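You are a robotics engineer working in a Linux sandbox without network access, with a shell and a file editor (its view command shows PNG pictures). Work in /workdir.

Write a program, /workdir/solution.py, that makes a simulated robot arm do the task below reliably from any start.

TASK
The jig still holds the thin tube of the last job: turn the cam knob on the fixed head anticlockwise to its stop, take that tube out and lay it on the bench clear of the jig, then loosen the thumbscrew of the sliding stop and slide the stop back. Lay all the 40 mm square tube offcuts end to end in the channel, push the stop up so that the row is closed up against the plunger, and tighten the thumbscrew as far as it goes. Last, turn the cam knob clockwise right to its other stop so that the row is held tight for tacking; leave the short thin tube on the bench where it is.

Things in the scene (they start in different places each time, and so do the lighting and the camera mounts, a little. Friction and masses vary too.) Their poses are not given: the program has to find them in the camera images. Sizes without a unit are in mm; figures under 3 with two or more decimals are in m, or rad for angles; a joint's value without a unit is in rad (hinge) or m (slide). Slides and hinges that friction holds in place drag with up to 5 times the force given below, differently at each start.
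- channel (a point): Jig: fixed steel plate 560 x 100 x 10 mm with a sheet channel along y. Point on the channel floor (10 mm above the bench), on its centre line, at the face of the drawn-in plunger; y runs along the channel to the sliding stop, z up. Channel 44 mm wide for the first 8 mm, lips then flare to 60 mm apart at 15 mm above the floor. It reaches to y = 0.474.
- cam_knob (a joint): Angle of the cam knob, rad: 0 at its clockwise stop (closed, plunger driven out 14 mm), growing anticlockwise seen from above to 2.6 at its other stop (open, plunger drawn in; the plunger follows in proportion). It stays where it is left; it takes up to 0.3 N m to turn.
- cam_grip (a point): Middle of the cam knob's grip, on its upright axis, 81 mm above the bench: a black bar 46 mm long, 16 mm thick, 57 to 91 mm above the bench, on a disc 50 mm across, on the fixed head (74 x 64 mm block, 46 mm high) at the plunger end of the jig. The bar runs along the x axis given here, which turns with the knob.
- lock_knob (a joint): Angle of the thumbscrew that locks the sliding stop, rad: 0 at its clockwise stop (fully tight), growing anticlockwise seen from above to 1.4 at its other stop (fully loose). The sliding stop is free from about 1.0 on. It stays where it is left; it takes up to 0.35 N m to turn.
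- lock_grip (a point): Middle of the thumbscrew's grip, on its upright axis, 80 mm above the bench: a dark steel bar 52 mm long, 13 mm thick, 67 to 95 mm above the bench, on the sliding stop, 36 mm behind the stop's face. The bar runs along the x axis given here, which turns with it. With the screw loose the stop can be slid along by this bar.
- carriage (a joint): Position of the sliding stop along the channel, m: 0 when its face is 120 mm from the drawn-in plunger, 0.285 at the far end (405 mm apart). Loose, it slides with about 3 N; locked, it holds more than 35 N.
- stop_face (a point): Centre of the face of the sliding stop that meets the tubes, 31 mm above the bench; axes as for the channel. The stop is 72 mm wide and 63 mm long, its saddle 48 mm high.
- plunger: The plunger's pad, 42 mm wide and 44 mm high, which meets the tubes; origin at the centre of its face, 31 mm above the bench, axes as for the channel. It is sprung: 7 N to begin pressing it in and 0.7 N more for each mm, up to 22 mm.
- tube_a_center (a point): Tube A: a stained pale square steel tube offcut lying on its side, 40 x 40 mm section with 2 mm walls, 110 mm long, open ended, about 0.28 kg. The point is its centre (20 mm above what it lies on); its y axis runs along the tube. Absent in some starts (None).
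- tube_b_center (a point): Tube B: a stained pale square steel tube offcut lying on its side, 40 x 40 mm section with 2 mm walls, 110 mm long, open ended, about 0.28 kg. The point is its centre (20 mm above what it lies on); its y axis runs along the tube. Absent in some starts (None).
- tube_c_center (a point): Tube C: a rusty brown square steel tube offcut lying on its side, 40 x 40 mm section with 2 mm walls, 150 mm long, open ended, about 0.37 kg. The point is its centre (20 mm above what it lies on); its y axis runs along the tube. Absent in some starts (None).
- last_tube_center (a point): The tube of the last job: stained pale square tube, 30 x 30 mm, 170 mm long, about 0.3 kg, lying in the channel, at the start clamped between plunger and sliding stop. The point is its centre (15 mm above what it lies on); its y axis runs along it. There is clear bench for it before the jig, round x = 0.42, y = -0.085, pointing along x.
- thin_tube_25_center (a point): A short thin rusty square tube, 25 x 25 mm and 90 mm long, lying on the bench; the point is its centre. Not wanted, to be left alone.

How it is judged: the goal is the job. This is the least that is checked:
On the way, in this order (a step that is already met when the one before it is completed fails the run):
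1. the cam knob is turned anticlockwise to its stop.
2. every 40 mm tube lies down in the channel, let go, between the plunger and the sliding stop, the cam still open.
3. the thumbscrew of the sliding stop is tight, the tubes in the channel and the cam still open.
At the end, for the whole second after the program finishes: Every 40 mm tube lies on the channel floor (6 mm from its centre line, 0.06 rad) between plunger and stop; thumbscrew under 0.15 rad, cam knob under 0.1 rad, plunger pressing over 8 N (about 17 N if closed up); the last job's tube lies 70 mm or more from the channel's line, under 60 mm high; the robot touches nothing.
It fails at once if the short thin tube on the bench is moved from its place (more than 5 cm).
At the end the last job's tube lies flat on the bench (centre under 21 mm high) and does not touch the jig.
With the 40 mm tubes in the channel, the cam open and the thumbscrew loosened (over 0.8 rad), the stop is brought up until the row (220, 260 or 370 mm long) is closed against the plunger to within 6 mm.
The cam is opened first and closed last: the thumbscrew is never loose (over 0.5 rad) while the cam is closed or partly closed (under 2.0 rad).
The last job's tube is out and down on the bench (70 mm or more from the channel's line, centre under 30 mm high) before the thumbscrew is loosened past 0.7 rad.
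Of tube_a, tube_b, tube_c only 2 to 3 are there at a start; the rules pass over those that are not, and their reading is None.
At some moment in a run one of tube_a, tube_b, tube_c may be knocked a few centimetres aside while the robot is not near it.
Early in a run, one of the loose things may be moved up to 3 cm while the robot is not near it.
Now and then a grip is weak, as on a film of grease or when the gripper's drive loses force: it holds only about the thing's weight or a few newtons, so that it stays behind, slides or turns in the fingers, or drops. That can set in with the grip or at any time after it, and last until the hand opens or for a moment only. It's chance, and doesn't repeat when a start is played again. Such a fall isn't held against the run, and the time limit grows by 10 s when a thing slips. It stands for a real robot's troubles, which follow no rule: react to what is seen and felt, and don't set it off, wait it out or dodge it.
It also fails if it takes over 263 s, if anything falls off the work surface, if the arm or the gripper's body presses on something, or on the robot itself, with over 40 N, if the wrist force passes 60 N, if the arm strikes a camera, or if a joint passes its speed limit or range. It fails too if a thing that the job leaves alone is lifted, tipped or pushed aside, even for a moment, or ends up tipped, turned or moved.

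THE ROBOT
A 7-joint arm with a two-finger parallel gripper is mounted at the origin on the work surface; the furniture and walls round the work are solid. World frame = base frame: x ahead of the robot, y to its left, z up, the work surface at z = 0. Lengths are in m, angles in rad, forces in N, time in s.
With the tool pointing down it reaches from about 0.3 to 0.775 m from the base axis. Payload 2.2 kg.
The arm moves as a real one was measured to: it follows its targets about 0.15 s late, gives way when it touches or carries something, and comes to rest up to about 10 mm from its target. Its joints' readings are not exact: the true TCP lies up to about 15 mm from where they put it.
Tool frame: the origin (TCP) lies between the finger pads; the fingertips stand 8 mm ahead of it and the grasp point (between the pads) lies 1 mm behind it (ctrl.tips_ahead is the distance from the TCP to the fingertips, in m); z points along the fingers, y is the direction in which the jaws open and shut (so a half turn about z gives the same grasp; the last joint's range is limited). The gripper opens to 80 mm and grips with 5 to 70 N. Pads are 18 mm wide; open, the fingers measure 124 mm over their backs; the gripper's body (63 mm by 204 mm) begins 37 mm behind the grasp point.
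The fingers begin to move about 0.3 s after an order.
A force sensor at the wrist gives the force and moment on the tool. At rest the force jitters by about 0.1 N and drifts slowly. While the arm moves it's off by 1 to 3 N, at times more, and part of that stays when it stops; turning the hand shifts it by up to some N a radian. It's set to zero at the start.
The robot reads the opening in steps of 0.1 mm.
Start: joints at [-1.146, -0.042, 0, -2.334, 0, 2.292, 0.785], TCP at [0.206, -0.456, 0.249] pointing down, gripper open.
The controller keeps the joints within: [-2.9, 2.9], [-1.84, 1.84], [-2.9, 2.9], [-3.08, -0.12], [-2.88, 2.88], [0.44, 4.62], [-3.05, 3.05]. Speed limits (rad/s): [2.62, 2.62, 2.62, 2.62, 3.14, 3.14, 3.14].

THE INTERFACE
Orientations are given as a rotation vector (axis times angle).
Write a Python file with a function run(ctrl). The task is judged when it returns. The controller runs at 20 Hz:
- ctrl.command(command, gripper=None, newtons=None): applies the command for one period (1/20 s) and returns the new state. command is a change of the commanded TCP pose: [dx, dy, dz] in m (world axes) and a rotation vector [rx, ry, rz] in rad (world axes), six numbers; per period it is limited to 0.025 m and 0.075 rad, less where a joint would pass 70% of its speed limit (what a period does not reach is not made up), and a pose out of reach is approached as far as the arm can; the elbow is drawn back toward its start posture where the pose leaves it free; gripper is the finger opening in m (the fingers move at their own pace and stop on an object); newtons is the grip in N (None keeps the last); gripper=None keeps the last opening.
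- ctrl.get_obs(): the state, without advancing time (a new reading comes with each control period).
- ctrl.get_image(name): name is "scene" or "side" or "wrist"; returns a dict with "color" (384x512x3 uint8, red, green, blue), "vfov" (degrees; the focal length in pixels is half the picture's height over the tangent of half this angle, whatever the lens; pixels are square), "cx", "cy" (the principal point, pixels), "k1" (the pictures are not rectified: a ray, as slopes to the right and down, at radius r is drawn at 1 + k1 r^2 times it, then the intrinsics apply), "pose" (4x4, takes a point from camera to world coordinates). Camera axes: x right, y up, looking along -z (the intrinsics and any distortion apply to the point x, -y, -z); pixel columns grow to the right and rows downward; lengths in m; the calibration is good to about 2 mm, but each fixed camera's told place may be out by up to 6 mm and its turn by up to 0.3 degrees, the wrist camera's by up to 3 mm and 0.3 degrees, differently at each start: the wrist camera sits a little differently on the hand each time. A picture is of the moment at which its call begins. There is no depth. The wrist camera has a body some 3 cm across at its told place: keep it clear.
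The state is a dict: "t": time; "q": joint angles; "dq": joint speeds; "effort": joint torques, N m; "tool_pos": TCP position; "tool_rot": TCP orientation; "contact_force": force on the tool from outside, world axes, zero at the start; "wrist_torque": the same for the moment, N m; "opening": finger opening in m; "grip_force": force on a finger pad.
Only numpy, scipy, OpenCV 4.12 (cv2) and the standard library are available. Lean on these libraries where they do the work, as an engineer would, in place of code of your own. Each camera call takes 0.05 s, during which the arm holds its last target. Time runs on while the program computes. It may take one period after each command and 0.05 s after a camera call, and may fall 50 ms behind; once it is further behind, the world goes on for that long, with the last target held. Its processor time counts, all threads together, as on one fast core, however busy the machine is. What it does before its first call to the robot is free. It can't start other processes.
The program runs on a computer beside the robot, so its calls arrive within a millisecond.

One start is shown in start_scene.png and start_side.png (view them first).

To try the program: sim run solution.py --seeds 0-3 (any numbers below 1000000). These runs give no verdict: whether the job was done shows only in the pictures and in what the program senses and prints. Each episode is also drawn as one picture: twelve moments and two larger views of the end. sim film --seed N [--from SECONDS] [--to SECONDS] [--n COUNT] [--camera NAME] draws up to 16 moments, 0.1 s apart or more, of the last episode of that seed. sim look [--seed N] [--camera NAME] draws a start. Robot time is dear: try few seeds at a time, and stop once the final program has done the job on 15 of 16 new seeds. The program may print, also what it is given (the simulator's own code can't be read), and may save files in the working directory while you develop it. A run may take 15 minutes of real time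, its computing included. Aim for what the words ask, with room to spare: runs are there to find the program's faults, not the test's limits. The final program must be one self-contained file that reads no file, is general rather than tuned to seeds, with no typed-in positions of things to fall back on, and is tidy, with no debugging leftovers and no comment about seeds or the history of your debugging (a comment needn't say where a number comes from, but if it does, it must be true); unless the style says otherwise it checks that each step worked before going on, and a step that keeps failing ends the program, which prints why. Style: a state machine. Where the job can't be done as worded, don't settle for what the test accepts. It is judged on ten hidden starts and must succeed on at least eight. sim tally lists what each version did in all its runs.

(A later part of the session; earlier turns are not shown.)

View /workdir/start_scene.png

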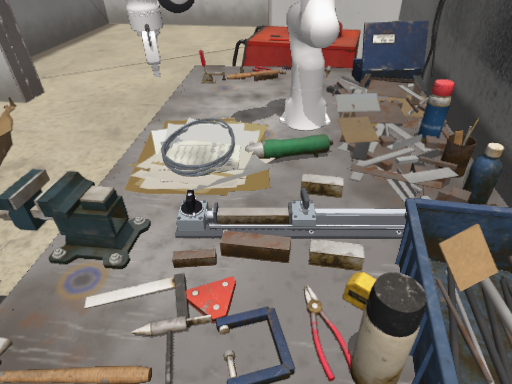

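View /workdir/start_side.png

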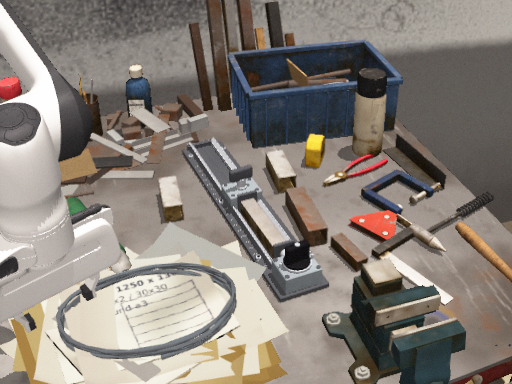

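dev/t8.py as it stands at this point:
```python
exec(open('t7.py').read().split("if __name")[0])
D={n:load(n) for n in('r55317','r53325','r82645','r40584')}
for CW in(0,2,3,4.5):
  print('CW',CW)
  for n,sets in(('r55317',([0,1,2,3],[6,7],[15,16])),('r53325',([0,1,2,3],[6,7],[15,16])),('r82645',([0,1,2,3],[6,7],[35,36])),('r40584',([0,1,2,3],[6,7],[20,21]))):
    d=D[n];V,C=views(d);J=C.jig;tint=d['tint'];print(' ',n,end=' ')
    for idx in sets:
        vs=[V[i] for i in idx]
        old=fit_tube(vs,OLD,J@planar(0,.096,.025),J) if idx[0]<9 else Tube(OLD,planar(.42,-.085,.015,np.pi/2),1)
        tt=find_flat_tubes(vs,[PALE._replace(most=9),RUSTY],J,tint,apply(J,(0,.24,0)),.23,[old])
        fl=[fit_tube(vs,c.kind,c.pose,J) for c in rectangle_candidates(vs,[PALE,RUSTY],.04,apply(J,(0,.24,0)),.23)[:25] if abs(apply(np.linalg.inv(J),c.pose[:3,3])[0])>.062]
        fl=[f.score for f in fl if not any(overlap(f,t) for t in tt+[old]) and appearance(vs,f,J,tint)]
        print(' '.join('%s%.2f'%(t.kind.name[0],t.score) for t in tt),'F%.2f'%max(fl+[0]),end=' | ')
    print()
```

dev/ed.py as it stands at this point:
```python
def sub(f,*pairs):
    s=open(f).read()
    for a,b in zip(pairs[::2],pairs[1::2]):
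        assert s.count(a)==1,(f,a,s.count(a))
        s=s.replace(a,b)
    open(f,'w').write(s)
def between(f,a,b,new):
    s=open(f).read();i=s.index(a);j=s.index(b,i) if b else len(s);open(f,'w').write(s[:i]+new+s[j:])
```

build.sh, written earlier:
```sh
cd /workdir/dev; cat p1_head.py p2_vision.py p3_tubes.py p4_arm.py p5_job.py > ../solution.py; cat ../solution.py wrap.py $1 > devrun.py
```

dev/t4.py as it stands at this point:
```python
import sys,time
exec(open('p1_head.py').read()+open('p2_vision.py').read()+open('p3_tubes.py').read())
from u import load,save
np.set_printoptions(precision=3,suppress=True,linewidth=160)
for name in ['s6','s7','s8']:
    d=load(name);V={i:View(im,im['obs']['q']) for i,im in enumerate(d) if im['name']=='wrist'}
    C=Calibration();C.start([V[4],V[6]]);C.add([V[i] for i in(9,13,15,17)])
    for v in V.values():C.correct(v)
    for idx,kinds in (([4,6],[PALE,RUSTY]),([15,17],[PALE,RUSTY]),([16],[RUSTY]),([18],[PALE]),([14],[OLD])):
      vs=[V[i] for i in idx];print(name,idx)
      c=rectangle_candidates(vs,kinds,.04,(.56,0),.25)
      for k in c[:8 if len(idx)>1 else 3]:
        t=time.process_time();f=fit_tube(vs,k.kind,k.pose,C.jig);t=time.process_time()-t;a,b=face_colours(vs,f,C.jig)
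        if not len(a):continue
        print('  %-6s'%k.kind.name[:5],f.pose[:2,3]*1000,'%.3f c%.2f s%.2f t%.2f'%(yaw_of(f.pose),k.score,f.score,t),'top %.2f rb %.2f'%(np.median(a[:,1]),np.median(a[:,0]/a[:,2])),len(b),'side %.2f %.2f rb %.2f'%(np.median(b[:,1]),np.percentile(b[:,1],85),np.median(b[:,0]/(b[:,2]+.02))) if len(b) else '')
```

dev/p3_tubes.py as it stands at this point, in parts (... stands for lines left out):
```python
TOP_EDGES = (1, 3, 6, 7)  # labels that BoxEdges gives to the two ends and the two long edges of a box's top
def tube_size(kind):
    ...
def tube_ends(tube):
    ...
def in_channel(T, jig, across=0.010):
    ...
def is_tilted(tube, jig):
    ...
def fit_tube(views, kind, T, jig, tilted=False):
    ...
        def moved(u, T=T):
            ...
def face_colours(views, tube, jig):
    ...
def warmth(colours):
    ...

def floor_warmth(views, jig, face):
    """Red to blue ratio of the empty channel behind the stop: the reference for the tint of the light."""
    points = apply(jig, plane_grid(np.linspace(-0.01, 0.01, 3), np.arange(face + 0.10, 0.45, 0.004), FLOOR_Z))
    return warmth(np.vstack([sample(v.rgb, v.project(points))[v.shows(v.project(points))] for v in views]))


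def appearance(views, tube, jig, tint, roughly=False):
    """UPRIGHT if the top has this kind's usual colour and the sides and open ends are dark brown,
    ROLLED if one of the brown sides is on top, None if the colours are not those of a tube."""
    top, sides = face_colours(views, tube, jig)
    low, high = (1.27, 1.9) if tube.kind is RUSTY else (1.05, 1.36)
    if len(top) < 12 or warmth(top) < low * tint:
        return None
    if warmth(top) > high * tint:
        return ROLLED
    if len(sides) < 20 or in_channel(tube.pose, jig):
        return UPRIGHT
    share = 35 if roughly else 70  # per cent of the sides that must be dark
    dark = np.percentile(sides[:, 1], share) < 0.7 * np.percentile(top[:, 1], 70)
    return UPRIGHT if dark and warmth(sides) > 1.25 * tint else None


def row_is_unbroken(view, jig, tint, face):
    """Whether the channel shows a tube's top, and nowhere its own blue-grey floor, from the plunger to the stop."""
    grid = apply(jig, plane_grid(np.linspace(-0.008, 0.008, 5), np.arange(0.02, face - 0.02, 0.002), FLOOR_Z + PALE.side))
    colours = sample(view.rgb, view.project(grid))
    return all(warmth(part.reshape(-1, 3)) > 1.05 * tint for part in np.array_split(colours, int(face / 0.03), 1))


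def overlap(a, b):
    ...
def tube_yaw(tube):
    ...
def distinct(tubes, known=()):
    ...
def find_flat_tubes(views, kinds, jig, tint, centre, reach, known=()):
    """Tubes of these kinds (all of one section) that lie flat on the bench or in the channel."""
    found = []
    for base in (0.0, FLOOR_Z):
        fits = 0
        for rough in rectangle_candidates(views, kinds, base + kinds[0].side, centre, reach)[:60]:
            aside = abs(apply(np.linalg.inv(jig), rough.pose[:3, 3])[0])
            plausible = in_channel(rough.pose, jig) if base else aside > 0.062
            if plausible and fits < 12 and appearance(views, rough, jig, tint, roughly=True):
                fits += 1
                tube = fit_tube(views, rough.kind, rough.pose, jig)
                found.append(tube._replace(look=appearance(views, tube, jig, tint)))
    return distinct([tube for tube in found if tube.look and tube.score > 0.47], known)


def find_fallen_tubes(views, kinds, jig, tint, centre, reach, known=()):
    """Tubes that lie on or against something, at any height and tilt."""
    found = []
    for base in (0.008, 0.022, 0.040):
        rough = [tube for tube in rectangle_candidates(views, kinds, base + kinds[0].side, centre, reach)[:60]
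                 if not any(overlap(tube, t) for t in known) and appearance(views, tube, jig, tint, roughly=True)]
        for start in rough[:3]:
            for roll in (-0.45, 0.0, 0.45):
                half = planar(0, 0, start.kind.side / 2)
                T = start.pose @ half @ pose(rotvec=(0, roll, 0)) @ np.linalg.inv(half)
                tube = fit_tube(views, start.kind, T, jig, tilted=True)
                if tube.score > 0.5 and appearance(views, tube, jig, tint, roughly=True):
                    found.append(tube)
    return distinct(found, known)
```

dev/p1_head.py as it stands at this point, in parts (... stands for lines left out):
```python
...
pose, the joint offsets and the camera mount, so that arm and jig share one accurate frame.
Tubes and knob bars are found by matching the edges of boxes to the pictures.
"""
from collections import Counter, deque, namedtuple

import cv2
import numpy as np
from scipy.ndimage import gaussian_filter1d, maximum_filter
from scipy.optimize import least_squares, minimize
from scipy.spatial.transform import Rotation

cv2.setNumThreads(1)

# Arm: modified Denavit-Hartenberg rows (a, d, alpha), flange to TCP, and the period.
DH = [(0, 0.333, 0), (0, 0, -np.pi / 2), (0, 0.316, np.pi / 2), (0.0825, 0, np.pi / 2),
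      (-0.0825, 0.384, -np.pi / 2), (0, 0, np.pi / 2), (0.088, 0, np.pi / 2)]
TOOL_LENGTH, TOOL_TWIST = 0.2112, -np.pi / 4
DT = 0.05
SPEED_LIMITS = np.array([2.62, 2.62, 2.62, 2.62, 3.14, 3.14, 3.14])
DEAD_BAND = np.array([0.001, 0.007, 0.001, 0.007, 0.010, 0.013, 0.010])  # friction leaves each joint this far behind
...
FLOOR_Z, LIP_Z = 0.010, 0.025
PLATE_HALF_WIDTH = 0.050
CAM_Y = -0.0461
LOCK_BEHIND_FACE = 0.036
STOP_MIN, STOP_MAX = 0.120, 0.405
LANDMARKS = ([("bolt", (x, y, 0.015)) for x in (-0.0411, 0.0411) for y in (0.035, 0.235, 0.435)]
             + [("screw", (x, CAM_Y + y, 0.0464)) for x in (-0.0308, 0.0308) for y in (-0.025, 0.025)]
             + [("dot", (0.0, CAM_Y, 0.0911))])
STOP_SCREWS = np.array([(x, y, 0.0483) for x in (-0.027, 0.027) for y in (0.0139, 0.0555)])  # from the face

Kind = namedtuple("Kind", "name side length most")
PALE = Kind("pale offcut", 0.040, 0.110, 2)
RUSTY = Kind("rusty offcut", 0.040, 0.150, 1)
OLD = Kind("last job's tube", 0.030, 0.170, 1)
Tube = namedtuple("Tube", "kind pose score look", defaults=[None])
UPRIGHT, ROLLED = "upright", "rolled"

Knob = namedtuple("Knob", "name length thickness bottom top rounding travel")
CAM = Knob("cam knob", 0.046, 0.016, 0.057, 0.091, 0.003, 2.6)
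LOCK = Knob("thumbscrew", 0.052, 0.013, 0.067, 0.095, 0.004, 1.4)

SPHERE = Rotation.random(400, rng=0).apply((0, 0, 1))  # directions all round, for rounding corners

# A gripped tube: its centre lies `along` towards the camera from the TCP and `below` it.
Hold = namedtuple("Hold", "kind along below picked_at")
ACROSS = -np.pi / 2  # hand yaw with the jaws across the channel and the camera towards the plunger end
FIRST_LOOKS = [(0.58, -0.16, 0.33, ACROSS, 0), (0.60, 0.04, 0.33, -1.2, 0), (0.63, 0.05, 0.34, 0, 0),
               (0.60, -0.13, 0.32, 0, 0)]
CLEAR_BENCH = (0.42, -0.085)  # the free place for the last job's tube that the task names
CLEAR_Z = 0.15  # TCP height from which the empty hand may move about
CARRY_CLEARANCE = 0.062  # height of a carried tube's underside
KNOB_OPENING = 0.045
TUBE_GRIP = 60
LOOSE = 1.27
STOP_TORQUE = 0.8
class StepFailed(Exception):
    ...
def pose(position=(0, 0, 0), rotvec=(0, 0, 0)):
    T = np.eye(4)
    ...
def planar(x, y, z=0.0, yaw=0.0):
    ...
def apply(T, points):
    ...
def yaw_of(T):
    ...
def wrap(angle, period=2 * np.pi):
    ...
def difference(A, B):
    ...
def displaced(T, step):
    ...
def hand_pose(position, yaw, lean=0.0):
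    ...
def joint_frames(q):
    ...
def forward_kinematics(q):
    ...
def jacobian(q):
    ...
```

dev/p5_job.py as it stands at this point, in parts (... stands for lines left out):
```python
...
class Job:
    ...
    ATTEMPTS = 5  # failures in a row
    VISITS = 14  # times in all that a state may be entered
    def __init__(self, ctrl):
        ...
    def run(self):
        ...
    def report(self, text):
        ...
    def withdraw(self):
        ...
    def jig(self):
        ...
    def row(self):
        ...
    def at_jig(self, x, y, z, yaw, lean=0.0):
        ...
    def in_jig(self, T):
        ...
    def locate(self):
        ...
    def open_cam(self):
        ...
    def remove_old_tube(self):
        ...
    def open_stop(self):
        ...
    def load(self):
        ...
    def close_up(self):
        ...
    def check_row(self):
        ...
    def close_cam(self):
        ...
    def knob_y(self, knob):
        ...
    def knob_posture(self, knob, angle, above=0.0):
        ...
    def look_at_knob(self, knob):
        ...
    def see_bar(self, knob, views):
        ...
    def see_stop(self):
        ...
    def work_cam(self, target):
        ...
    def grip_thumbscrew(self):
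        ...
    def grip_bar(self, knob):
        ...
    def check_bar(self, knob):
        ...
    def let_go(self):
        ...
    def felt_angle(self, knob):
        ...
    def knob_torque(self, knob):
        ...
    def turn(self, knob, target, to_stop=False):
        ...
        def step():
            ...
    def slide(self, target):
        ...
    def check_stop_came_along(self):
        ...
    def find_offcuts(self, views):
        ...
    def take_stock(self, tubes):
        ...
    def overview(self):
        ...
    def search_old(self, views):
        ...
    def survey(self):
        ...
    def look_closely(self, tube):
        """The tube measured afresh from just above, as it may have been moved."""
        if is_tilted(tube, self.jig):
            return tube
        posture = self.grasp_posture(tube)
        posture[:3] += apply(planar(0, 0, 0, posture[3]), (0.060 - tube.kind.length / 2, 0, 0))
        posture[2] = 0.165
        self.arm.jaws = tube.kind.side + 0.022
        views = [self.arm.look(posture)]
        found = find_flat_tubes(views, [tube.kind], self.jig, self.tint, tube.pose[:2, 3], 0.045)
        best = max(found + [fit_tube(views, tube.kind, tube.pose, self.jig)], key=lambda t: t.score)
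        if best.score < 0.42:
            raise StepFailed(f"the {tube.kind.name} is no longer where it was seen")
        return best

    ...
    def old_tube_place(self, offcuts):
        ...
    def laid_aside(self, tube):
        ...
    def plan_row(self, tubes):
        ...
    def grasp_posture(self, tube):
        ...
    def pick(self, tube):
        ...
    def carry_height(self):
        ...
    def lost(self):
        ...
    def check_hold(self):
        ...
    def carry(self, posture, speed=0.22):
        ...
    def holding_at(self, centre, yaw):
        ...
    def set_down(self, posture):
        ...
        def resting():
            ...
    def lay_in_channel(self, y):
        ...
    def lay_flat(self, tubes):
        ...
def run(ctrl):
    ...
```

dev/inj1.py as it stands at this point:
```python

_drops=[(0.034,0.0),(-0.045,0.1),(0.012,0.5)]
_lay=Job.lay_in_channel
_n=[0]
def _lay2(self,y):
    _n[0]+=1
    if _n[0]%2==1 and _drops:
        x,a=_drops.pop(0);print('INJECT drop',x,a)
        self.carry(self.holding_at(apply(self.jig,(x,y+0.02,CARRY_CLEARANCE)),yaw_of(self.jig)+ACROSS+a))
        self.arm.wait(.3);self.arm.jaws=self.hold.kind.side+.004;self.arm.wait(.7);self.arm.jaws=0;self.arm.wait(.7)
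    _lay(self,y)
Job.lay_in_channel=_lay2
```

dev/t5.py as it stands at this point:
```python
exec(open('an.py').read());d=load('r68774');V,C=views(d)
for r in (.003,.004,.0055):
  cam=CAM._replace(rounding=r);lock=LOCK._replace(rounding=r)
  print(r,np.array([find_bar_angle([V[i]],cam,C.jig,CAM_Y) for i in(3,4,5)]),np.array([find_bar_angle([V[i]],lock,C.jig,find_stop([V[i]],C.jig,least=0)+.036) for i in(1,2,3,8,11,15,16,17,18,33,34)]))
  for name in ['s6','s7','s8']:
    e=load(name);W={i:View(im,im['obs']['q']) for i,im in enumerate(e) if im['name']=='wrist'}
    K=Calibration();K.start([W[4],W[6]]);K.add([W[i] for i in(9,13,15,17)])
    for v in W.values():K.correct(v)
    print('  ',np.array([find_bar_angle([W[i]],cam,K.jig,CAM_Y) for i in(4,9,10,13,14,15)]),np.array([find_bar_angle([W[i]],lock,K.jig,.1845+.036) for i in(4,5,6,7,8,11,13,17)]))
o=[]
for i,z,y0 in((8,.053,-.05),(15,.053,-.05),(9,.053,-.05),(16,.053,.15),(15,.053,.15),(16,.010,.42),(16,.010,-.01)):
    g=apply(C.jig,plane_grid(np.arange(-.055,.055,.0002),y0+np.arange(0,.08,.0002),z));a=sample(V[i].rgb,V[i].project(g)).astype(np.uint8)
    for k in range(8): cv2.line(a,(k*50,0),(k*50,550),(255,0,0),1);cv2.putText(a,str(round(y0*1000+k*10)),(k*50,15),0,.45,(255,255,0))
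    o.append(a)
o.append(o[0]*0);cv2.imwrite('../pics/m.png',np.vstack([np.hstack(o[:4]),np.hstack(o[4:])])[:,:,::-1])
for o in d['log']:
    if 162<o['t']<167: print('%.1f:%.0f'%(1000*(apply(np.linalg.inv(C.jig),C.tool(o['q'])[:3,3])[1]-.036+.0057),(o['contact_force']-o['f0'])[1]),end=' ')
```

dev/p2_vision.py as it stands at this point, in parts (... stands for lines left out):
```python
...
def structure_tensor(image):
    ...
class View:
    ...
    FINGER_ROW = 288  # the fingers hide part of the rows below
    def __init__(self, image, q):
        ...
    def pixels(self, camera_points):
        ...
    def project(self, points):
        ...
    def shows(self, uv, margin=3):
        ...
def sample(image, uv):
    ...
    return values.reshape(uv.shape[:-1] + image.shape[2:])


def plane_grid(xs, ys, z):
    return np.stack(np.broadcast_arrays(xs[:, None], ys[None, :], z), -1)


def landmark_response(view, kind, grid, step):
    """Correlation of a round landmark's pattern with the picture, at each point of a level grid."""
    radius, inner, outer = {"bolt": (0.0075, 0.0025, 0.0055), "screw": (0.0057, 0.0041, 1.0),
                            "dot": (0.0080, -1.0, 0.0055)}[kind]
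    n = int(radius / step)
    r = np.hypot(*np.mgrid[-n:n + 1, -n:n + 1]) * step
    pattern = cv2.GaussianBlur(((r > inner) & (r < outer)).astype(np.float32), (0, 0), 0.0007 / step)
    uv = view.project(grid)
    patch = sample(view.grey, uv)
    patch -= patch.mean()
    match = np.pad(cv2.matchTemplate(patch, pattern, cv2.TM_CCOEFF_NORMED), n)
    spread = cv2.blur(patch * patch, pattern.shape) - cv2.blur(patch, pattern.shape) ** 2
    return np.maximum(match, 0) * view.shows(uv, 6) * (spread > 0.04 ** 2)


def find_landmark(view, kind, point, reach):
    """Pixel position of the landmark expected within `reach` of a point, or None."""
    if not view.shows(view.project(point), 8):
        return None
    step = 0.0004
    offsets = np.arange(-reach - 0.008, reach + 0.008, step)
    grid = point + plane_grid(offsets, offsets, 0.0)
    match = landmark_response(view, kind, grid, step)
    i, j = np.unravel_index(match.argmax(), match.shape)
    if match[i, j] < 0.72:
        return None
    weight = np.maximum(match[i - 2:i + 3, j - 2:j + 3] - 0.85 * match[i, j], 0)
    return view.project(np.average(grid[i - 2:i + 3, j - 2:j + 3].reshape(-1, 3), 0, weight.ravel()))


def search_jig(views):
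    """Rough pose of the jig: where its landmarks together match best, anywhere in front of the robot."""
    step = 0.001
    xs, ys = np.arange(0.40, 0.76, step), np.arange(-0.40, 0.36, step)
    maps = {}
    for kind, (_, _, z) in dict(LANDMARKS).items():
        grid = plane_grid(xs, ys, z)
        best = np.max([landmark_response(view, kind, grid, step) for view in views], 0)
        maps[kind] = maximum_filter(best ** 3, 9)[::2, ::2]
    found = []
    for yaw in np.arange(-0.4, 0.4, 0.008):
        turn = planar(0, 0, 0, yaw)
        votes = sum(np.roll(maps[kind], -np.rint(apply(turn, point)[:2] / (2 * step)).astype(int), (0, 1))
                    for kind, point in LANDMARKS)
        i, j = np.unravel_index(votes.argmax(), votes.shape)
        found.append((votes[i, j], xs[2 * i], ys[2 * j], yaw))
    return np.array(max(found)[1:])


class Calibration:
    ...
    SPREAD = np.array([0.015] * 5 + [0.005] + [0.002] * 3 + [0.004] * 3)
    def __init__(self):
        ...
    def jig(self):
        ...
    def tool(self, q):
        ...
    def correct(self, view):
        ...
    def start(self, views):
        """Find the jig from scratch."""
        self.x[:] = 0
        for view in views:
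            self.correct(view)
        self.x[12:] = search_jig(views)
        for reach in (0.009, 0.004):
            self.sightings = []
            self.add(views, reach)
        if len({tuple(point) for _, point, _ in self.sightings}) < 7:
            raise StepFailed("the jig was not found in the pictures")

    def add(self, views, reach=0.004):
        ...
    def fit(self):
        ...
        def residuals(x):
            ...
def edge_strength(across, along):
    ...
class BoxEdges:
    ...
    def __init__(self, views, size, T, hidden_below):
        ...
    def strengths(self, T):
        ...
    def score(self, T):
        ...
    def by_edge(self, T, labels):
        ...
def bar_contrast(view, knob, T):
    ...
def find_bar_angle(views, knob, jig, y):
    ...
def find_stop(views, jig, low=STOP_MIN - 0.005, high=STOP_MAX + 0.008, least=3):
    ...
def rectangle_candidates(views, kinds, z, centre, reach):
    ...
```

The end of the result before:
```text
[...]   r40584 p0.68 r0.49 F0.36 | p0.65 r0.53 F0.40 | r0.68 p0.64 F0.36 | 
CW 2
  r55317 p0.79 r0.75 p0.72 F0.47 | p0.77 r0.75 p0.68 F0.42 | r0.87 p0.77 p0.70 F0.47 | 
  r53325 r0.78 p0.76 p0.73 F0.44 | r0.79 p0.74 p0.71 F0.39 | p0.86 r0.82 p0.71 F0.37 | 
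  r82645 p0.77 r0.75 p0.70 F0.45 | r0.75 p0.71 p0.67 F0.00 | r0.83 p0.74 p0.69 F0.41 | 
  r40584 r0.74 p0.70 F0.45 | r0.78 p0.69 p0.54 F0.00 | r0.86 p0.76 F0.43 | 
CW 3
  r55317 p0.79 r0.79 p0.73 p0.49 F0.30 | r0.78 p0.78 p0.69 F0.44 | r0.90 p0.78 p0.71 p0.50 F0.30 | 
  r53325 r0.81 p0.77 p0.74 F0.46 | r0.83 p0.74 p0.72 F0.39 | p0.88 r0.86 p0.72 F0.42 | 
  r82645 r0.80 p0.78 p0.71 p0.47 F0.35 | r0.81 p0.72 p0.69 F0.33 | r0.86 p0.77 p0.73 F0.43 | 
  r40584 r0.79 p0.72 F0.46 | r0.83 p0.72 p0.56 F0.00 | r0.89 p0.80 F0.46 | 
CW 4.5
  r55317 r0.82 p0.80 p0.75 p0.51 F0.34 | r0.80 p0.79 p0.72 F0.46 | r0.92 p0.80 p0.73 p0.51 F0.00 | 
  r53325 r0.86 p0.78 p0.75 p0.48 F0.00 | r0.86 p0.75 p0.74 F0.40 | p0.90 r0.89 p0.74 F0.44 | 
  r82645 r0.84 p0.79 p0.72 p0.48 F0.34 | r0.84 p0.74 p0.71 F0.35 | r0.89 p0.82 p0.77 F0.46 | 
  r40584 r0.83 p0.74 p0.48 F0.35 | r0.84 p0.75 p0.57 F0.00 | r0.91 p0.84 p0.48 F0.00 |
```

```bash
cd /workdir/dev; sed -i 's/CW \* (log/2 * (log/' p2_vision.py; sh build.sh; cat > t8.py <<'E'
exec(open('t7.py').read().split("if __name")[0])
for n,idx in(('r40584',[6,7]),('r55317',[0,1,2,3]),('r55317',[15,16]),('r82645',[0,1,2,3]),('r53325',[0,1,2,3]),('r40584',[20,21])):
    d=load(n);V,C=views(d);J=C.jig;tint=d['tint'];vs=[V[i] for i in idx];print(n,idx)
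    old=fit_tube(vs,OLD,J@planar(0,.096,.025),J) if idx[0]<9 else Tube(OLD,planar(.42,-.085,.015,np.pi/2),1);print(old.score)
    tt=find_flat_tubes(vs,[PALE._replace(most=9),RUSTY],J,tint,apply(J,(0,.24,0)),.23,[old])
    fl=[fit_tube(vs,c.kind,c.pose,J) for c in rectangle_candidates(vs,[PALE,RUSTY],.04,apply(J,(0,.24,0)),.23)[:25] if abs(apply(np.linalg.inv(J),c.pose[:3,3])[0])>.062]
    fl=[f._replace(look=appearance(vs,f,J,tint)) for f in fl if not any(overlap(f,t) for t in tt+[old])]
    for t in tt+[f for f in fl if f.look and f.score>.38]:print('   ',desc(vs,t))
E
python3 t8.py
```

```text
r40584 [6, 7]
0.847757074582651
    rusty [119. 138.  20.] -0.15 s0.78 upright top 1.41 n63 side 1.72 0.32
    pale  [118. 287.  20.] 0.17 s0.69 upright top 1.06 n108 side 1.95 0.31
    pale  [232. 292.  20.] -0.48 s0.54 rolled top 2.61 n108 side 1.16 0.82
r55317 [0, 1, 2, 3]
0.7626240656412032
    pale  [-117.  305.   20.] 0.22 s0.79 upright top 1.11 n216 side 1.98 0.26
    rusty [105. 150.  20.] 0.17 s0.75 upright top 1.39 n90 side 1.67 0.33
    pale  [134. 329.  20.] -0.09 s0.72 upright top 1.11 n115 side 1.94 0.25
    pale  [246. 347.  20.] -0.58 s0.47 rolled top 2.46 n54 side 1.14 0.77
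r55317 [15, 16]
1
    rusty [116.  90.  20.] 0.06 s0.87 rolled top 2.40 n12 side 2.13 0.46
    pale  [-117.  306.   20.] 0.22 s0.77 upright top 1.13 n99 side 1.97 0.26
    pale  [136. 336.  20.] -0.17 s0.70 upright top 1.10 n108 side 1.90 0.30
    pale  [240. 340.  20.] -0.58 s0.47 rolled top 2.90 n108 side 1.15 0.81
r82645 [0, 1, 2, 3]
0.7846463834505014
    pale  [-140.  270.   20.] 0.07 s0.77 upright top 1.14 n238 side 2.08 0.21
    rusty [ 95. 131.  20.] -0.07 s0.75 upright top 1.42 n96 side 1.72 0.25
    pale  [103. 292.  20.] 0.29 s0.70 upright top 1.14 n155 side 2.00 0.25
    pale  [216. 322.  20.] -0.58 s0.45 rolled top 2.33 n57 side 1.16 0.83
r53325 [0, 1, 2, 3]
0.8116634045128287
    rusty [-122.  293.   20.] 0.08 s0.78 upright top 1.42 n236 side 2.20 0.35
    pale  [109. 159.  20.] 0.21 s0.76 upright top 1.14 n96 side 1.87 0.28
    pale  [123. 312.  20.] -0.12 s0.73 upright top 1.13 n119 side 2.05 0.32
    pale  [228. 353.  20.] -0.59 s0.44 rolled top 2.71 n60 side 1.17 0.47
r40584 [20, 21]
1
    rusty [-1. 87. 30.] 0.16 s0.86 upright top 1.43 n0 side 0.00 0.00
    pale  [ -2. 228.  30.] 0.18 s0.76 upright top 1.11 n12 side 2.07 0.30
    pale  [232. 292.  20.] -0.49 s0.43 rolled top 2.60 n108 side 1.16 0.81
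```

```bash
cd /workdir/dev; python3 - <<'E'
from ed import *
sub('p3_tubes.py','''    low, high = (1.27, 1.9) if tube.kind is RUSTY else (1.05, 1.36)
    if len(top) < 12 or warmth(top) < low * tint:
        return None
''','''    low, high = (1.24, 1.9) if tube.kind is RUSTY else (0.9, 1.4)
    if len(top) < 12 or warmth(top) < low * tint or in_channel(tube.pose, jig) and is_floor(top, tint):
        return None
''','def appearance','''def is_floor(colours, tint):
    """Whether these colours are the channel's blue-grey: any tube is warmer, or else washed out to white."""
    return warmth(colours) < 1.06 * tint and np.median(colours[:, 1]) < 190


def appearance''','''    grid = apply(jig, plane_grid(np.linspace(-0.008, 0.008, 5), np.arange(0.02, face - 0.02, 0.002), FLOOR_Z + PALE.side))
    colours = sample(view.rgb, view.project(grid))
    return all(warmth(part.reshape(-1, 3)) > 1.05 * tint for part in np.array_split(colours, int(face / 0.03), 1))''',
'''    grid = plane_grid(np.linspace(-0.008, 0.008, 5), np.arange(0.02, face - 0.02, 0.002), FLOOR_Z + PALE.side)
    colours = sample(view.rgb, view.project(apply(jig, grid)))
    return not any(is_floor(part.reshape(-1, 3), tint) for part in np.array_split(colours, int(face / 0.06), 1))''',
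'if tube.look and tube.score > 0.47]','if tube.look and tube.score > LEAST_SCORE[tube.look]]','if tube.score > 0.5 and appearance','if tube.score > LEAST_SCORE[ROLLED] and appearance')
sub('p1_head.py','"upright", "rolled"\n','"upright", "rolled"\nLEAST_SCORE = {UPRIGHT: 0.5, ROLLED: 0.6}  # edge score needed; the colours of a rolled tube say less\n')
sub('p5_job.py','best.score < 0.42','best.score < 0.45')
E
cat > inj1.py <<'E'

_drops=[(-0.040,0.0),(0.026,0.1),(0.012,0.6)]
_lay=Job.lay_in_channel
_n=[0]
def _lay2(self,y):
    _n[0]+=1
    if _n[0]%2==1 and _drops:
        x,a=_drops.pop(0);print('INJECT drop',x,a)
        self.carry(self.holding_at(apply(self.jig,(x,max(y,.2),CARRY_CLEARANCE)),yaw_of(self.jig)+ACROSS+a))
        self.arm.wait(.3);self.arm.jaws=self.hold.kind.side+.004;self.arm.wait(.7);self.arm.jaws=0;self.arm.wait(.7)
    _lay(self,y)
Job.lay_in_channel=_lay2
E
sh build.sh inj1.py; cd ..; time sim run dev/devrun.py --seeds 4,10
```

```text
seed 4: ran (148.27 s, 4.62 s of it while the program computed)
  peaks (forces smoothed over 0.04 s; joint_speed as a share of its limit): {'wrist_N': 19.34, 'joint_speed': 0.61}
  printed:
       9.2 s  jig at [ 0.605 -0.217], turned 0.039; offcuts: ['rusty offcut', 'pale offcut']
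      18.5 s  cam knob turned to 2.618 rad
      21.2 s  cam knob seen at 2.61 rad
      38.8 s  last job's tube set down, touching -0.9 mm from the expected height
      41.8 s  the last job's tube is on the bench
      49.1 s  thumbscrew turned to 1.232 rad
      52.6 s  stop slid to 0.4007 with 8 N
      55.5 s  the stop is back at 0.402
    INJECT drop -0.04 0.0
      68.8 s  load: the pale offcut slipped out of the fingers
      83.2 s  pale offcut set down, touching +0.5 mm from the expected height
    INJECT drop 0.026 0.1
      96.0 s  load: the rusty offcut slipped out of the fingers
     109.4 s  pale offcut set down, touching -0.1 mm from the expected height
     113.7 s  all offcuts lie in the channel
     124.6 s  stop slid to 0.3676 with 18 N
     128.1 s  thumbscrew turned to -0.021 rad
     130.9 s  stop locked at 0.3665 for a row of 0.370; thumbscrew seen at 0.01 rad
     144.0 s  cam knob turned to -0.022 rad
     146.8 s  cam knob seen at -0.01 rad
     146.8 s  done
    saved r55754
seed 10: ran (41.13 s, 1.68 s of it while the program computed)
  peaks (forces smoothed over 0.04 s; joint_speed as a share of its limit): {'wrist_N': 1.51, 'joint_speed': 0.4}
  printed:
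       9.2 s  locate: the jig was not found in the pictures
      16.7 s  locate: the jig was not found in the pictures
      24.2 s  locate: the jig was not found in the pictures
      31.6 s  locate: the jig was not found in the pictures
      39.1 s  locate: the jig was not found in the pictures
      39.8 s  giving up: the step locate keeps failing
    saved r74268
seed 4 drawn, picture: /workdir/pics/film_11_4.png
seed 10 drawn, picture: /workdir/pics/film_11_10.png
2 run

real	1m33.187s
user	0m0.023s
sys	0m0.005s
```

```bash
cd /workdir/dev; cat > t9.py <<'E'
exec(open('t7.py').read().split("if __name")[0])
d=load('r74268');V=[View(im,im['obs']['q']) for im in d['ims'][:4]];print(search_jig(V),d['x'],[search_jig([v]) for v in V]);sheet(d,[0,1,2,3],4,.95,'m')
d=load('r55754');V,C=views(d);J=C.jig;tint=d['tint'];vs=V[:4];sheet(d,[0,1,2,3,15,16,18,19,20,21,22,23],4,.95,'m2')
for c in rectangle_candidates(vs,[PALE,RUSTY],.04,apply(J,(0,.24,0)),.23)[:12]:
    f=fit_tube(vs,c.kind,c.pose,J);print('%.2f'%c.score,appearance(vs,c,J,tint,True),desc(vs,f._replace(look=appearance(vs,f,J,tint))))
cv2.imwrite('../pics/m.png',np.vstack([cv2.imread('../pics/m.png'),cv2.imread('../pics/m2.png')]))
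E
python3 t9.py
```

View /workdir/pics/m.png

```text
[ 0.612 -0.244  0.04 ] [ 0.004 -0.002 -0.004  0.013 -0.009  0.002 -0.002  0.005  0.001  0.003  0.006 -0.001  0.61  -0.233  0.044] [array([ 0.61 ,  0.028, -0.064]), array([0.604, 0.024, 0.04 ]), array([0.596, 0.022, 0.088]), array([ 0.61 , -0.246,  0.064])]
0.70 upright rusty [-148.  292.   20.] -0.18 s0.76 upright top 1.41 n203 side 1.65 0.29
0.57 upright pale  [ 97. 331.  20.] 0.18 s0.67 upright top 1.12 n151 side 1.83 0.29
0.15 rolled pale  [204. 351.  20.] -0.60 s0.44 rolled top 2.41 n59 side 1.15 0.80
0.13 rolled rusty [217. 363.  20.] -0.71 s0.30 rolled top 2.09 n66 side 1.15 0.81
0.09 rolled pale  [-152.  272.   20.] -0.18 s0.54 rolled top 1.42 n213 side 1.65 0.29
0.09 None pale  [ 87. 158.  20.] -0.10 s0.40 None top 1.12 n96 side 1.15 0.84
0.08 None pale  [  8. 396.  20.] -0.03 s0.38 None top 1.00 n25 side 1.00 0.96
0.08 upright pale  [-143.  311.   20.] -0.18 s0.45 upright top 1.38 n198 side 1.59 0.30
0.07 None rusty [ -5. 113.  20.] 0.04 s0.45 None top 1.14 n18 side 1.26 0.56
0.07 upright pale  [ -5. 133.  20.] 0.05 s0.42 upright top 1.14 n24 side 1.25 0.53
0.07 rolled pale  [192. 334.  20.] -0.58 s0.36 rolled top 2.21 n92 side 1.15 0.76
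0.07 None rusty [-5. 88. 20.] 0.05 s0.48 None top 1.14 n18 side 1.25 0.72
```

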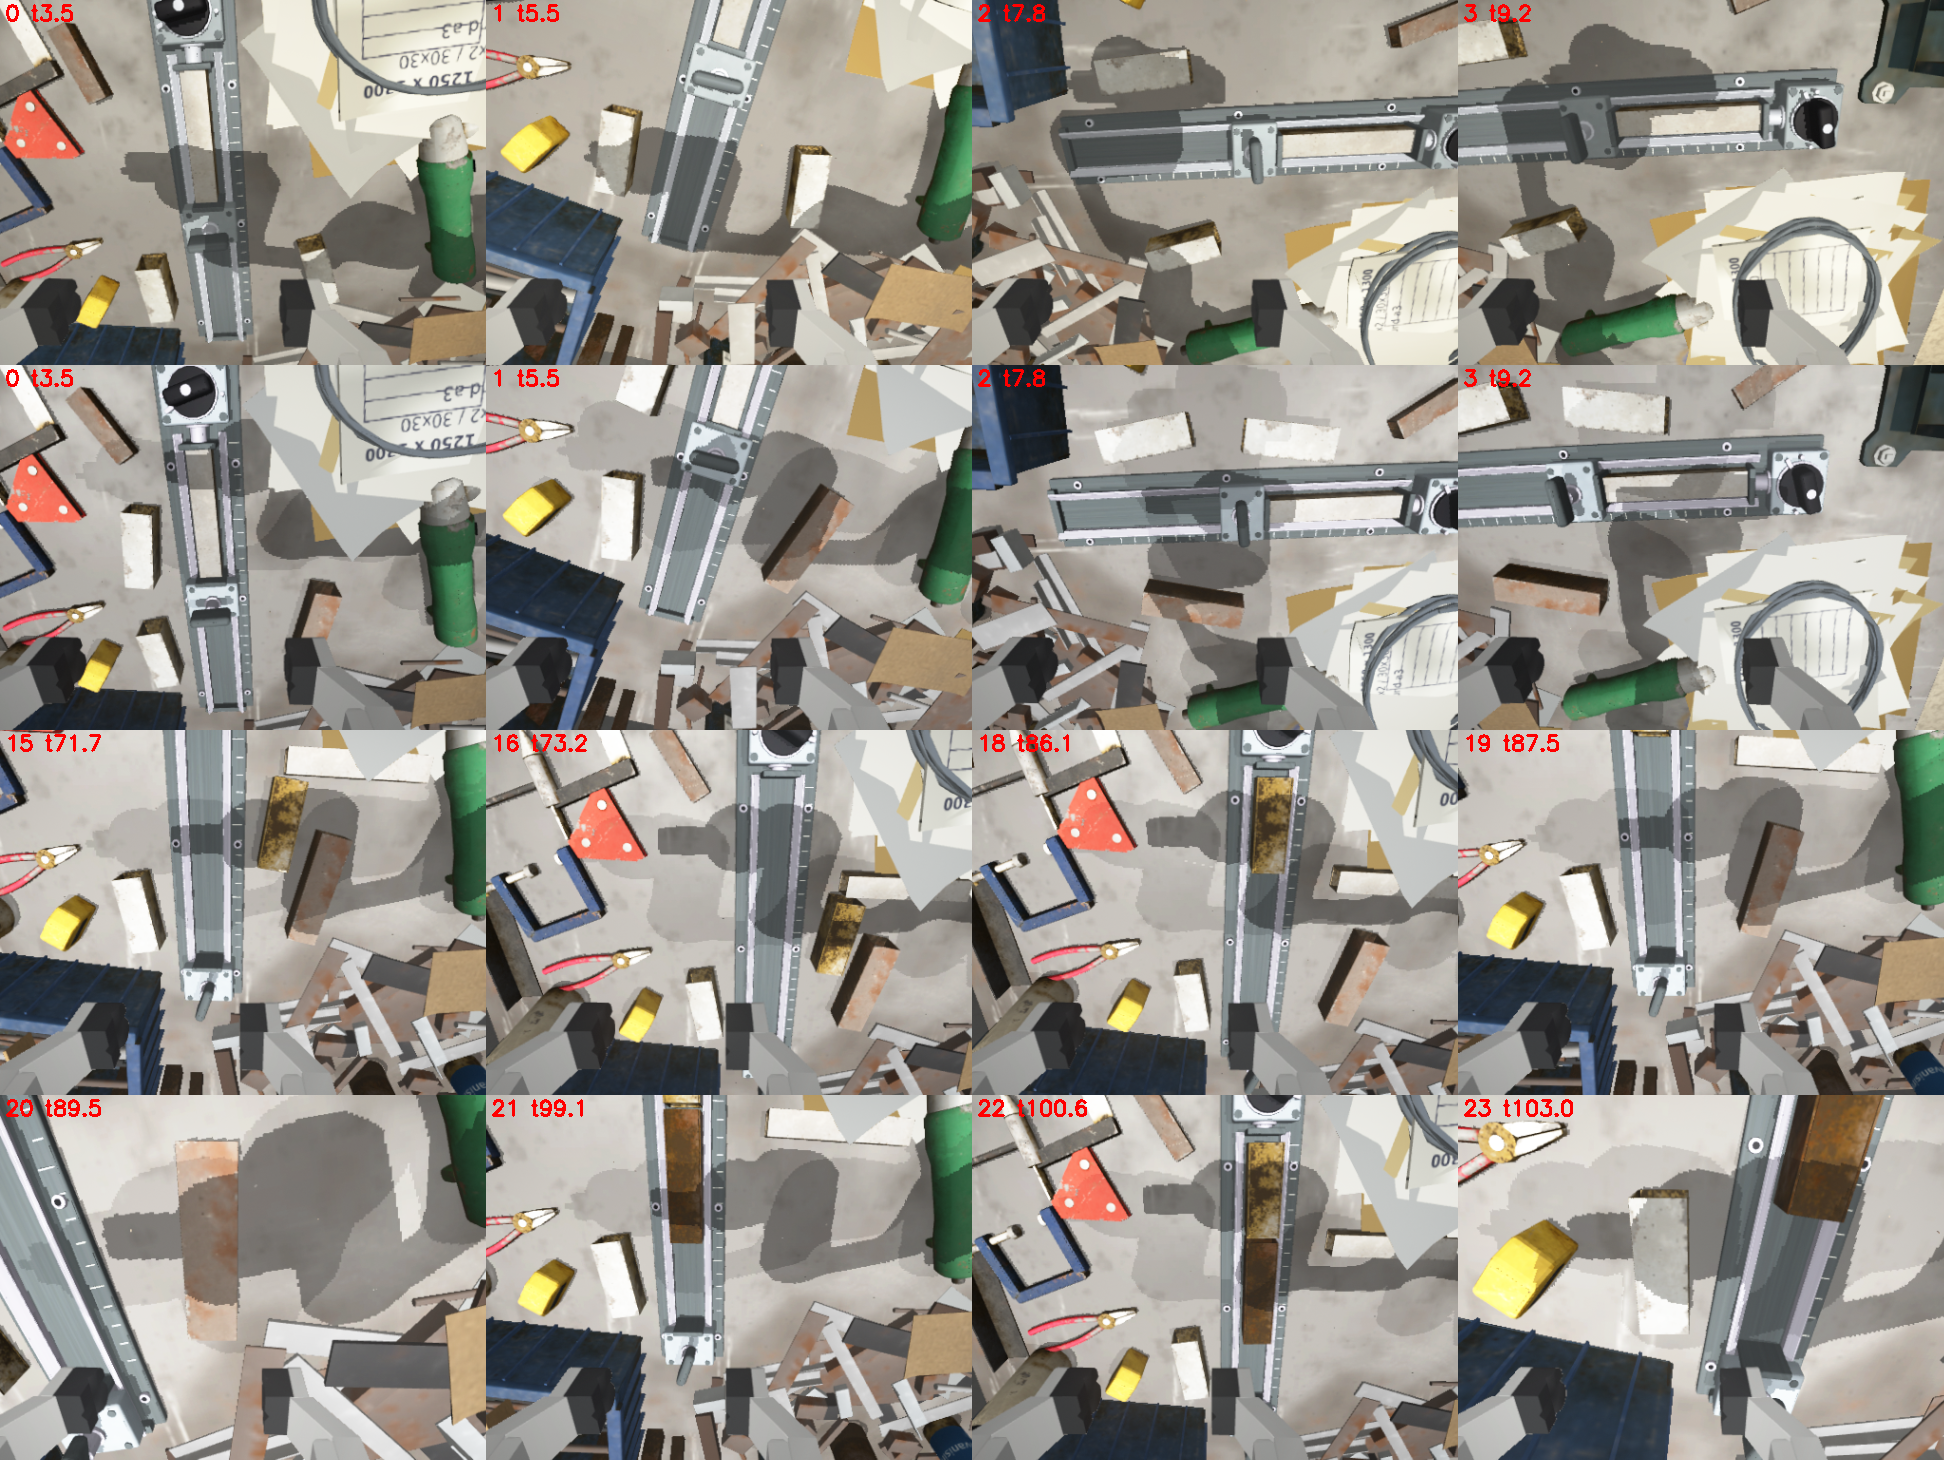

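```bash
cd /workdir/dev; cat > t9.py <<'E'
exec(open('an.py').read())
d=load('r74268');V=[View(im,im['obs']['q']) for im in d['ims'][:4]]
for reaches in((.009,.004),(.014,.008,.004),(.009,.009,.004)):
  C=Calibration()
  for v in V:C.correct(v)
  C.x[12:]=search_jig(V)
  for r in reaches:
    C.sightings=[];C.add(V,r);print(r,len(C.sightings),len({p for _,p,_ in C.sightings}),C.x,[(V.index(v),[l[1] for l in LANDMARKS].index(p),round(float(np.linalg.norm(v.project(apply(C.jig,p))-uv)),1)) for v,p,uv in C.sightings])
for v in V:
    o=np.arange(-.011,.011,.0004);print(np.array([landmark_response(v,k,apply(C.jig,p)+plane_grid(o,o,0.),.0004).max() for k,p in LANDMARKS]))
E
python3 t9.py
```

```text
0.009 5 4 [ 0.005 -0.001 -0.007  0.014 -0.001  0.002  0.     0.    -0.     0.    -0.    -0.002  0.606 -0.237  0.039] [(2, 3, 0.1), (2, 7, 0.3), (2, 9, 0.4), (3, 3, 0.1), (3, 10, 0.1)]
0.004 5 4 [ 0.004 -0.    -0.007  0.015 -0.001  0.002  0.     0.    -0.     0.001 -0.    -0.001  0.606 -0.236  0.039] [(2, 3, 0.1), (2, 7, 0.3), (2, 9, 0.3), (3, 3, 0.1), (3, 10, 0.1)]
0.014 7 4 [ 0.003  0.002 -0.004  0.013 -0.006  0.002 -0.002  0.005  0.001  0.003  0.005 -0.001  0.612 -0.231  0.042] [(0, 7, 1.1), (0, 9, 1.1), (2, 3, 0.2), (2, 7, 0.4), (2, 9, 0.3), (3, 3, 0.1), (3, 10, 0.2)]
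0.008 6 4 [ 0.002  0.    -0.007  0.014 -0.003  0.002 -0.004  0.004  0.     0.004  0.003 -0.001  0.612 -0.231  0.037] [(0, 9, 0.0), (2, 3, 0.2), (2, 7, 0.2), (2, 9, 0.3), (3, 3, 0.1), (3, 10, 0.1)]
0.004 6 4 [ 0.002  0.    -0.007  0.014 -0.003  0.002 -0.004  0.004  0.     0.004  0.003 -0.001  0.612 -0.231  0.037] [(0, 9, 0.0), (2, 3, 0.1), (2, 7, 0.2), (2, 9, 0.3), (3, 3, 0.1), (3, 10, 0.1)]
0.009 5 4 [ 0.005 -0.001 -0.007  0.014 -0.001  0.002  0.     0.    -0.     0.    -0.    -0.002  0.606 -0.237  0.039] [(2, 3, 0.1), (2, 7, 0.3), (2, 9, 0.4), (3, 3, 0.1), (3, 10, 0.1)]
0.009 6 4 [ 0.002  0.    -0.006  0.014 -0.003  0.002 -0.004  0.004  0.     0.004  0.003 -0.001  0.612 -0.231  0.037] [(0, 9, 0.0), (2, 3, 0.2), (2, 7, 0.2), (2, 9, 0.3), (3, 3, 0.1), (3, 10, 0.1)]
0.004 6 4 [ 0.002  0.    -0.007  0.014 -0.003  0.002 -0.004  0.004  0.     0.004  0.003 -0.001  0.612 -0.231  0.037] [(0, 9, 0.0), (2, 3, 0.1), (2, 7, 0.2), (2, 9, 0.3), (3, 3, 0.1), (3, 10, 0.1)]
[0.346 0.411 0.    0.148 0.375 0.    0.    0.717 0.    0.726 0.   ]
[0.    0.2   0.109 0.    0.315 0.187 0.    0.    0.    0.    0.   ]
[0.52  0.28  0.355 0.772 0.666 0.708 0.    0.78  0.    0.744 0.   ]
[0.584 0.369 0.    0.891 0.677 0.    0.59  0.672 0.597 0.596 0.941]
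```

```bash
cd /workdir/dev; cat > t9.py <<'E'
exec(open('an.py').read())
rows=[]
for n in('r74268','r55754'):
  d=load(n);V,C=views(d)
  for v in V[:4]:
    o=np.arange(-.014,.014,.0002);rows.append(np.hstack([sample(v.rgb,v.project(apply(C.jig,p)+plane_grid(o,o,0.))).astype(np.uint8) for k,p in LANDMARKS]))
    o=np.arange(-.011,.011,.0004);print(np.array([landmark_response(v,k,apply(C.jig,p)+plane_grid(o,o,0.),.0004).max() for k,p in LANDMARKS]))
cv2.imwrite('../pics/m.png',np.vstack(rows)[:,:,::-1])
E
python3 t9.py
```

View /workdir/pics/m.png

```text
[0.346 0.398 0.    0.119 0.373 0.    0.    0.718 0.    0.729 0.   ]
[0.    0.197 0.178 0.    0.372 0.19  0.    0.    0.    0.    0.   ]
[0.524 0.185 0.358 0.774 0.665 0.705 0.    0.782 0.    0.75  0.   ]
[0.581 0.405 0.    0.897 0.677 0.    0.589 0.675 0.597 0.592 0.939]
[0.732 0.8   0.    0.753 0.376 0.    0.    0.779 0.344 0.802 0.957]
[0.    0.434 0.773 0.    0.355 0.8   0.    0.    0.    0.    0.   ]
[0.433 0.304 0.495 0.831 0.873 0.848 0.    0.871 0.    0.932 0.   ]
[0.718 0.431 0.    0.853 0.712 0.    0.547 0.883 0.925 0.916 0.967]
```

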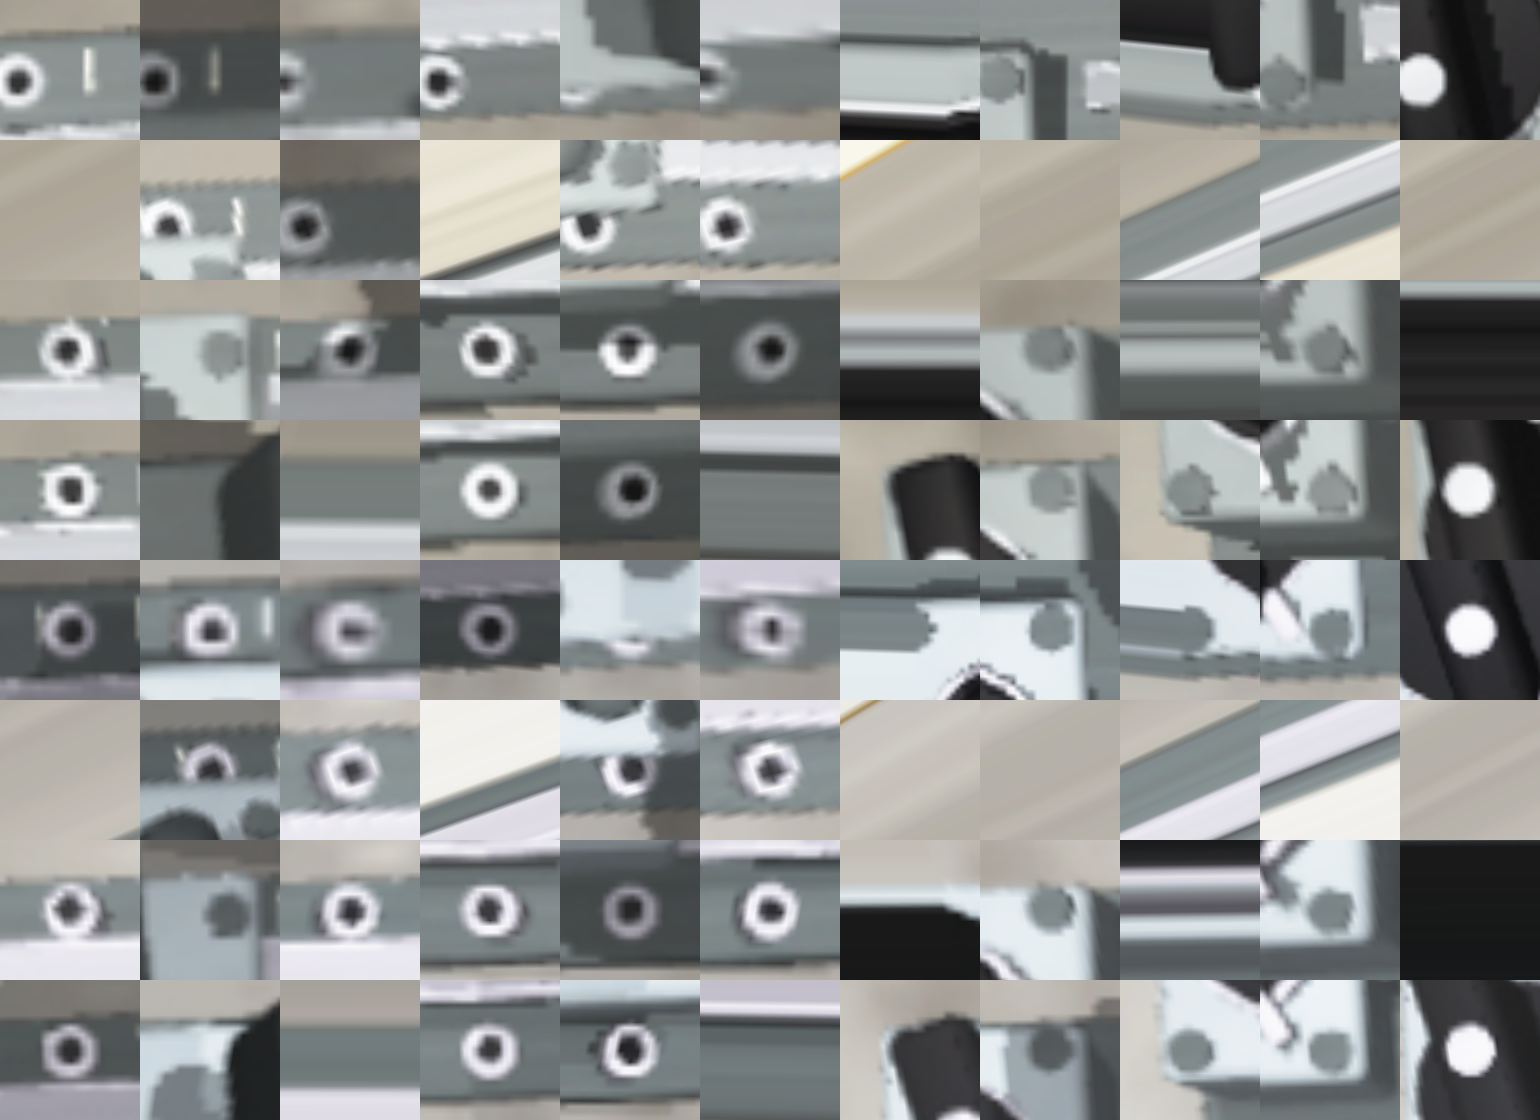

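```bash
cd /workdir/dev; python3 - <<'E'
from ed import *
between('p2_vision.py','def landmark_response','def find_landmark','''def landmark_response(view, kind, grid, step):
    """Normalised correlation of a round landmark's pattern with the picture, at each point of a level grid."""
    radii, levels = PATTERNS[kind]
    n = int(radii[-1] / step)
    r = np.hypot(*np.mgrid[-n:n + 1, -n:n + 1]) * step
    window = (r <= radii[-1]) / np.sum(r <= radii[-1])
    pattern = gaussian_filter(np.take(levels, np.searchsorted(radii[:-1], r)), 0.0007 / step)
    pattern -= np.sum(window * pattern)
    pattern /= np.sqrt(np.sum(window * pattern ** 2))
    uv = view.project(grid)
    patch = sample(view.grey, uv)
    patch -= patch.mean()
    variance = cv2.filter2D(patch * patch, -1, window) - cv2.filter2D(patch, -1, window) ** 2
    match = cv2.filter2D(patch, -1, window * pattern) / np.sqrt(np.maximum(variance, 0.05 ** 2))
    return np.maximum(match, 0) * view.shows(uv, 6)


''')
between('p2_vision.py','def find_landmark','def search_jig','''def find_landmark(view, kind, point, reach):
    """Pixel position of the landmark expected within `reach` of a point, or None."""
    if not view.shows(view.project(point), 8):
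        return None
    step = 0.0004
    offsets = np.arange(-reach - 0.009, reach + 0.009, step)
    grid = point + plane_grid(offsets, offsets, 0.0)
    match = landmark_response(view, kind, grid, step)
    near = np.abs(offsets) <= reach
    i, j = np.unravel_index((match * np.outer(near, near)).argmax(), match.shape)
    if match[i, j] < 0.72:
        return None
    around = np.s_[i - 2:i + 3, j - 2:j + 3]
    weight = np.maximum(match[around] - 0.85 * match[i, j], 0)
    return view.project(np.average(grid[around].reshape(-1, 3), 0, weight.ravel()))


''')
sub('p2_vision.py','best ** 3, 9)','best ** 4, 11)','for reach in (0.009, 0.004):','for reach in (0.016, 0.008, 0.004):')
sub('p1_head.py','import gaussian_filter1d','import gaussian_filter, gaussian_filter1d','STOP_SCREWS =','''# Each landmark's concentric zones: their outer radii and their brightness.
PATTERNS = {"bolt": ((0.0025, 0.0054, 0.0068), (0.0, 1.0, 0.5)), "screw": ((0.0042, 0.0062), (0.0, 1.0)),
            "dot": ((0.0053, 0.0080), (1.0, 0.0))}
STOP_SCREWS =''')
E
cat > inj0.py <<'E'

Job.open_cam=lambda s:None
E
sh build.sh inj0.py; cd ..; time sim run dev/devrun.py --seeds 20-31 | grep -v -e peaks -e printed -e drawn -e done
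```

```text
seed 20: ran (12.17 s, 1.68 s of it while the program computed)
       9.2 s  jig at [ 0.6   -0.219], turned 0.113; offcuts: ['rusty offcut']
    saved r55889
seed 21: ran (12.12 s, 1.62 s of it while the program computed)
       9.2 s  jig at [ 0.601 -0.212], turned 0.039; offcuts: ['pale offcut', 'rusty offcut']
    saved r90513
seed 22: ran (12.12 s, 1.62 s of it while the program computed)
       9.2 s  jig at [ 0.608 -0.232], turned 0.139; offcuts: ['rusty offcut']
    saved r54990
seed 23: ran (12.19 s, 1.69 s of it while the program computed)
       9.2 s  jig at [ 0.607 -0.228], turned 0.116; offcuts: ['pale offcut', 'pale offcut']
    saved r73627
seed 24: ran (12.12 s, 1.62 s of it while the program computed)
       9.2 s  jig at [ 0.602 -0.222], turned 0.111; offcuts: ['pale offcut', 'rusty offcut', 'pale offcut']
    saved r74809
seed 25: ran (12.15 s, 1.65 s of it while the program computed)
       9.2 s  jig at [ 0.592 -0.245], turned 0.092; offcuts: ['pale offcut']
    saved r60803
seed 26: ran (12.07 s, 1.57 s of it while the program computed)
       9.2 s  jig at [ 0.613 -0.233], turned 0.144; offcuts: ['rusty offcut', 'pale offcut', 'pale offcut']
    saved r32700
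seed 27: ran (12.08 s, 1.58 s of it while the program computed)
       9.2 s  jig at [ 0.607 -0.228], turned 0.082; offcuts: ['rusty offcut', 'pale offcut']
    saved r82071
seed 28: ran (12.21 s, 1.71 s of it while the program computed)
       9.2 s  jig at [ 0.621 -0.188], turned 0.187; offcuts: ['rusty offcut', 'pale offcut', 'pale offcut']
    saved r84856
seed 29: ran (11.99 s, 1.49 s of it while the program computed)
       9.2 s  jig at [ 0.584 -0.219], turned 0.065; offcuts: ['pale offcut', 'pale offcut']
    saved r69769
seed 30: ran (12.07 s, 1.57 s of it while the program computed)
       9.2 s  jig at [ 0.59  -0.232], turned 0.051; offcuts: ['pale offcut', 'pale offcut']
    saved r73055
seed 31: ran (12.06 s, 1.56 s of it while the program computed)
       9.2 s  jig at [ 0.614 -0.203], turned 0.126; offcuts: ['rusty offcut', 'pale offcut']
    saved r62866
12 run

real	0m54.258s
user	0m0.031s
sys	0m0.001s
```

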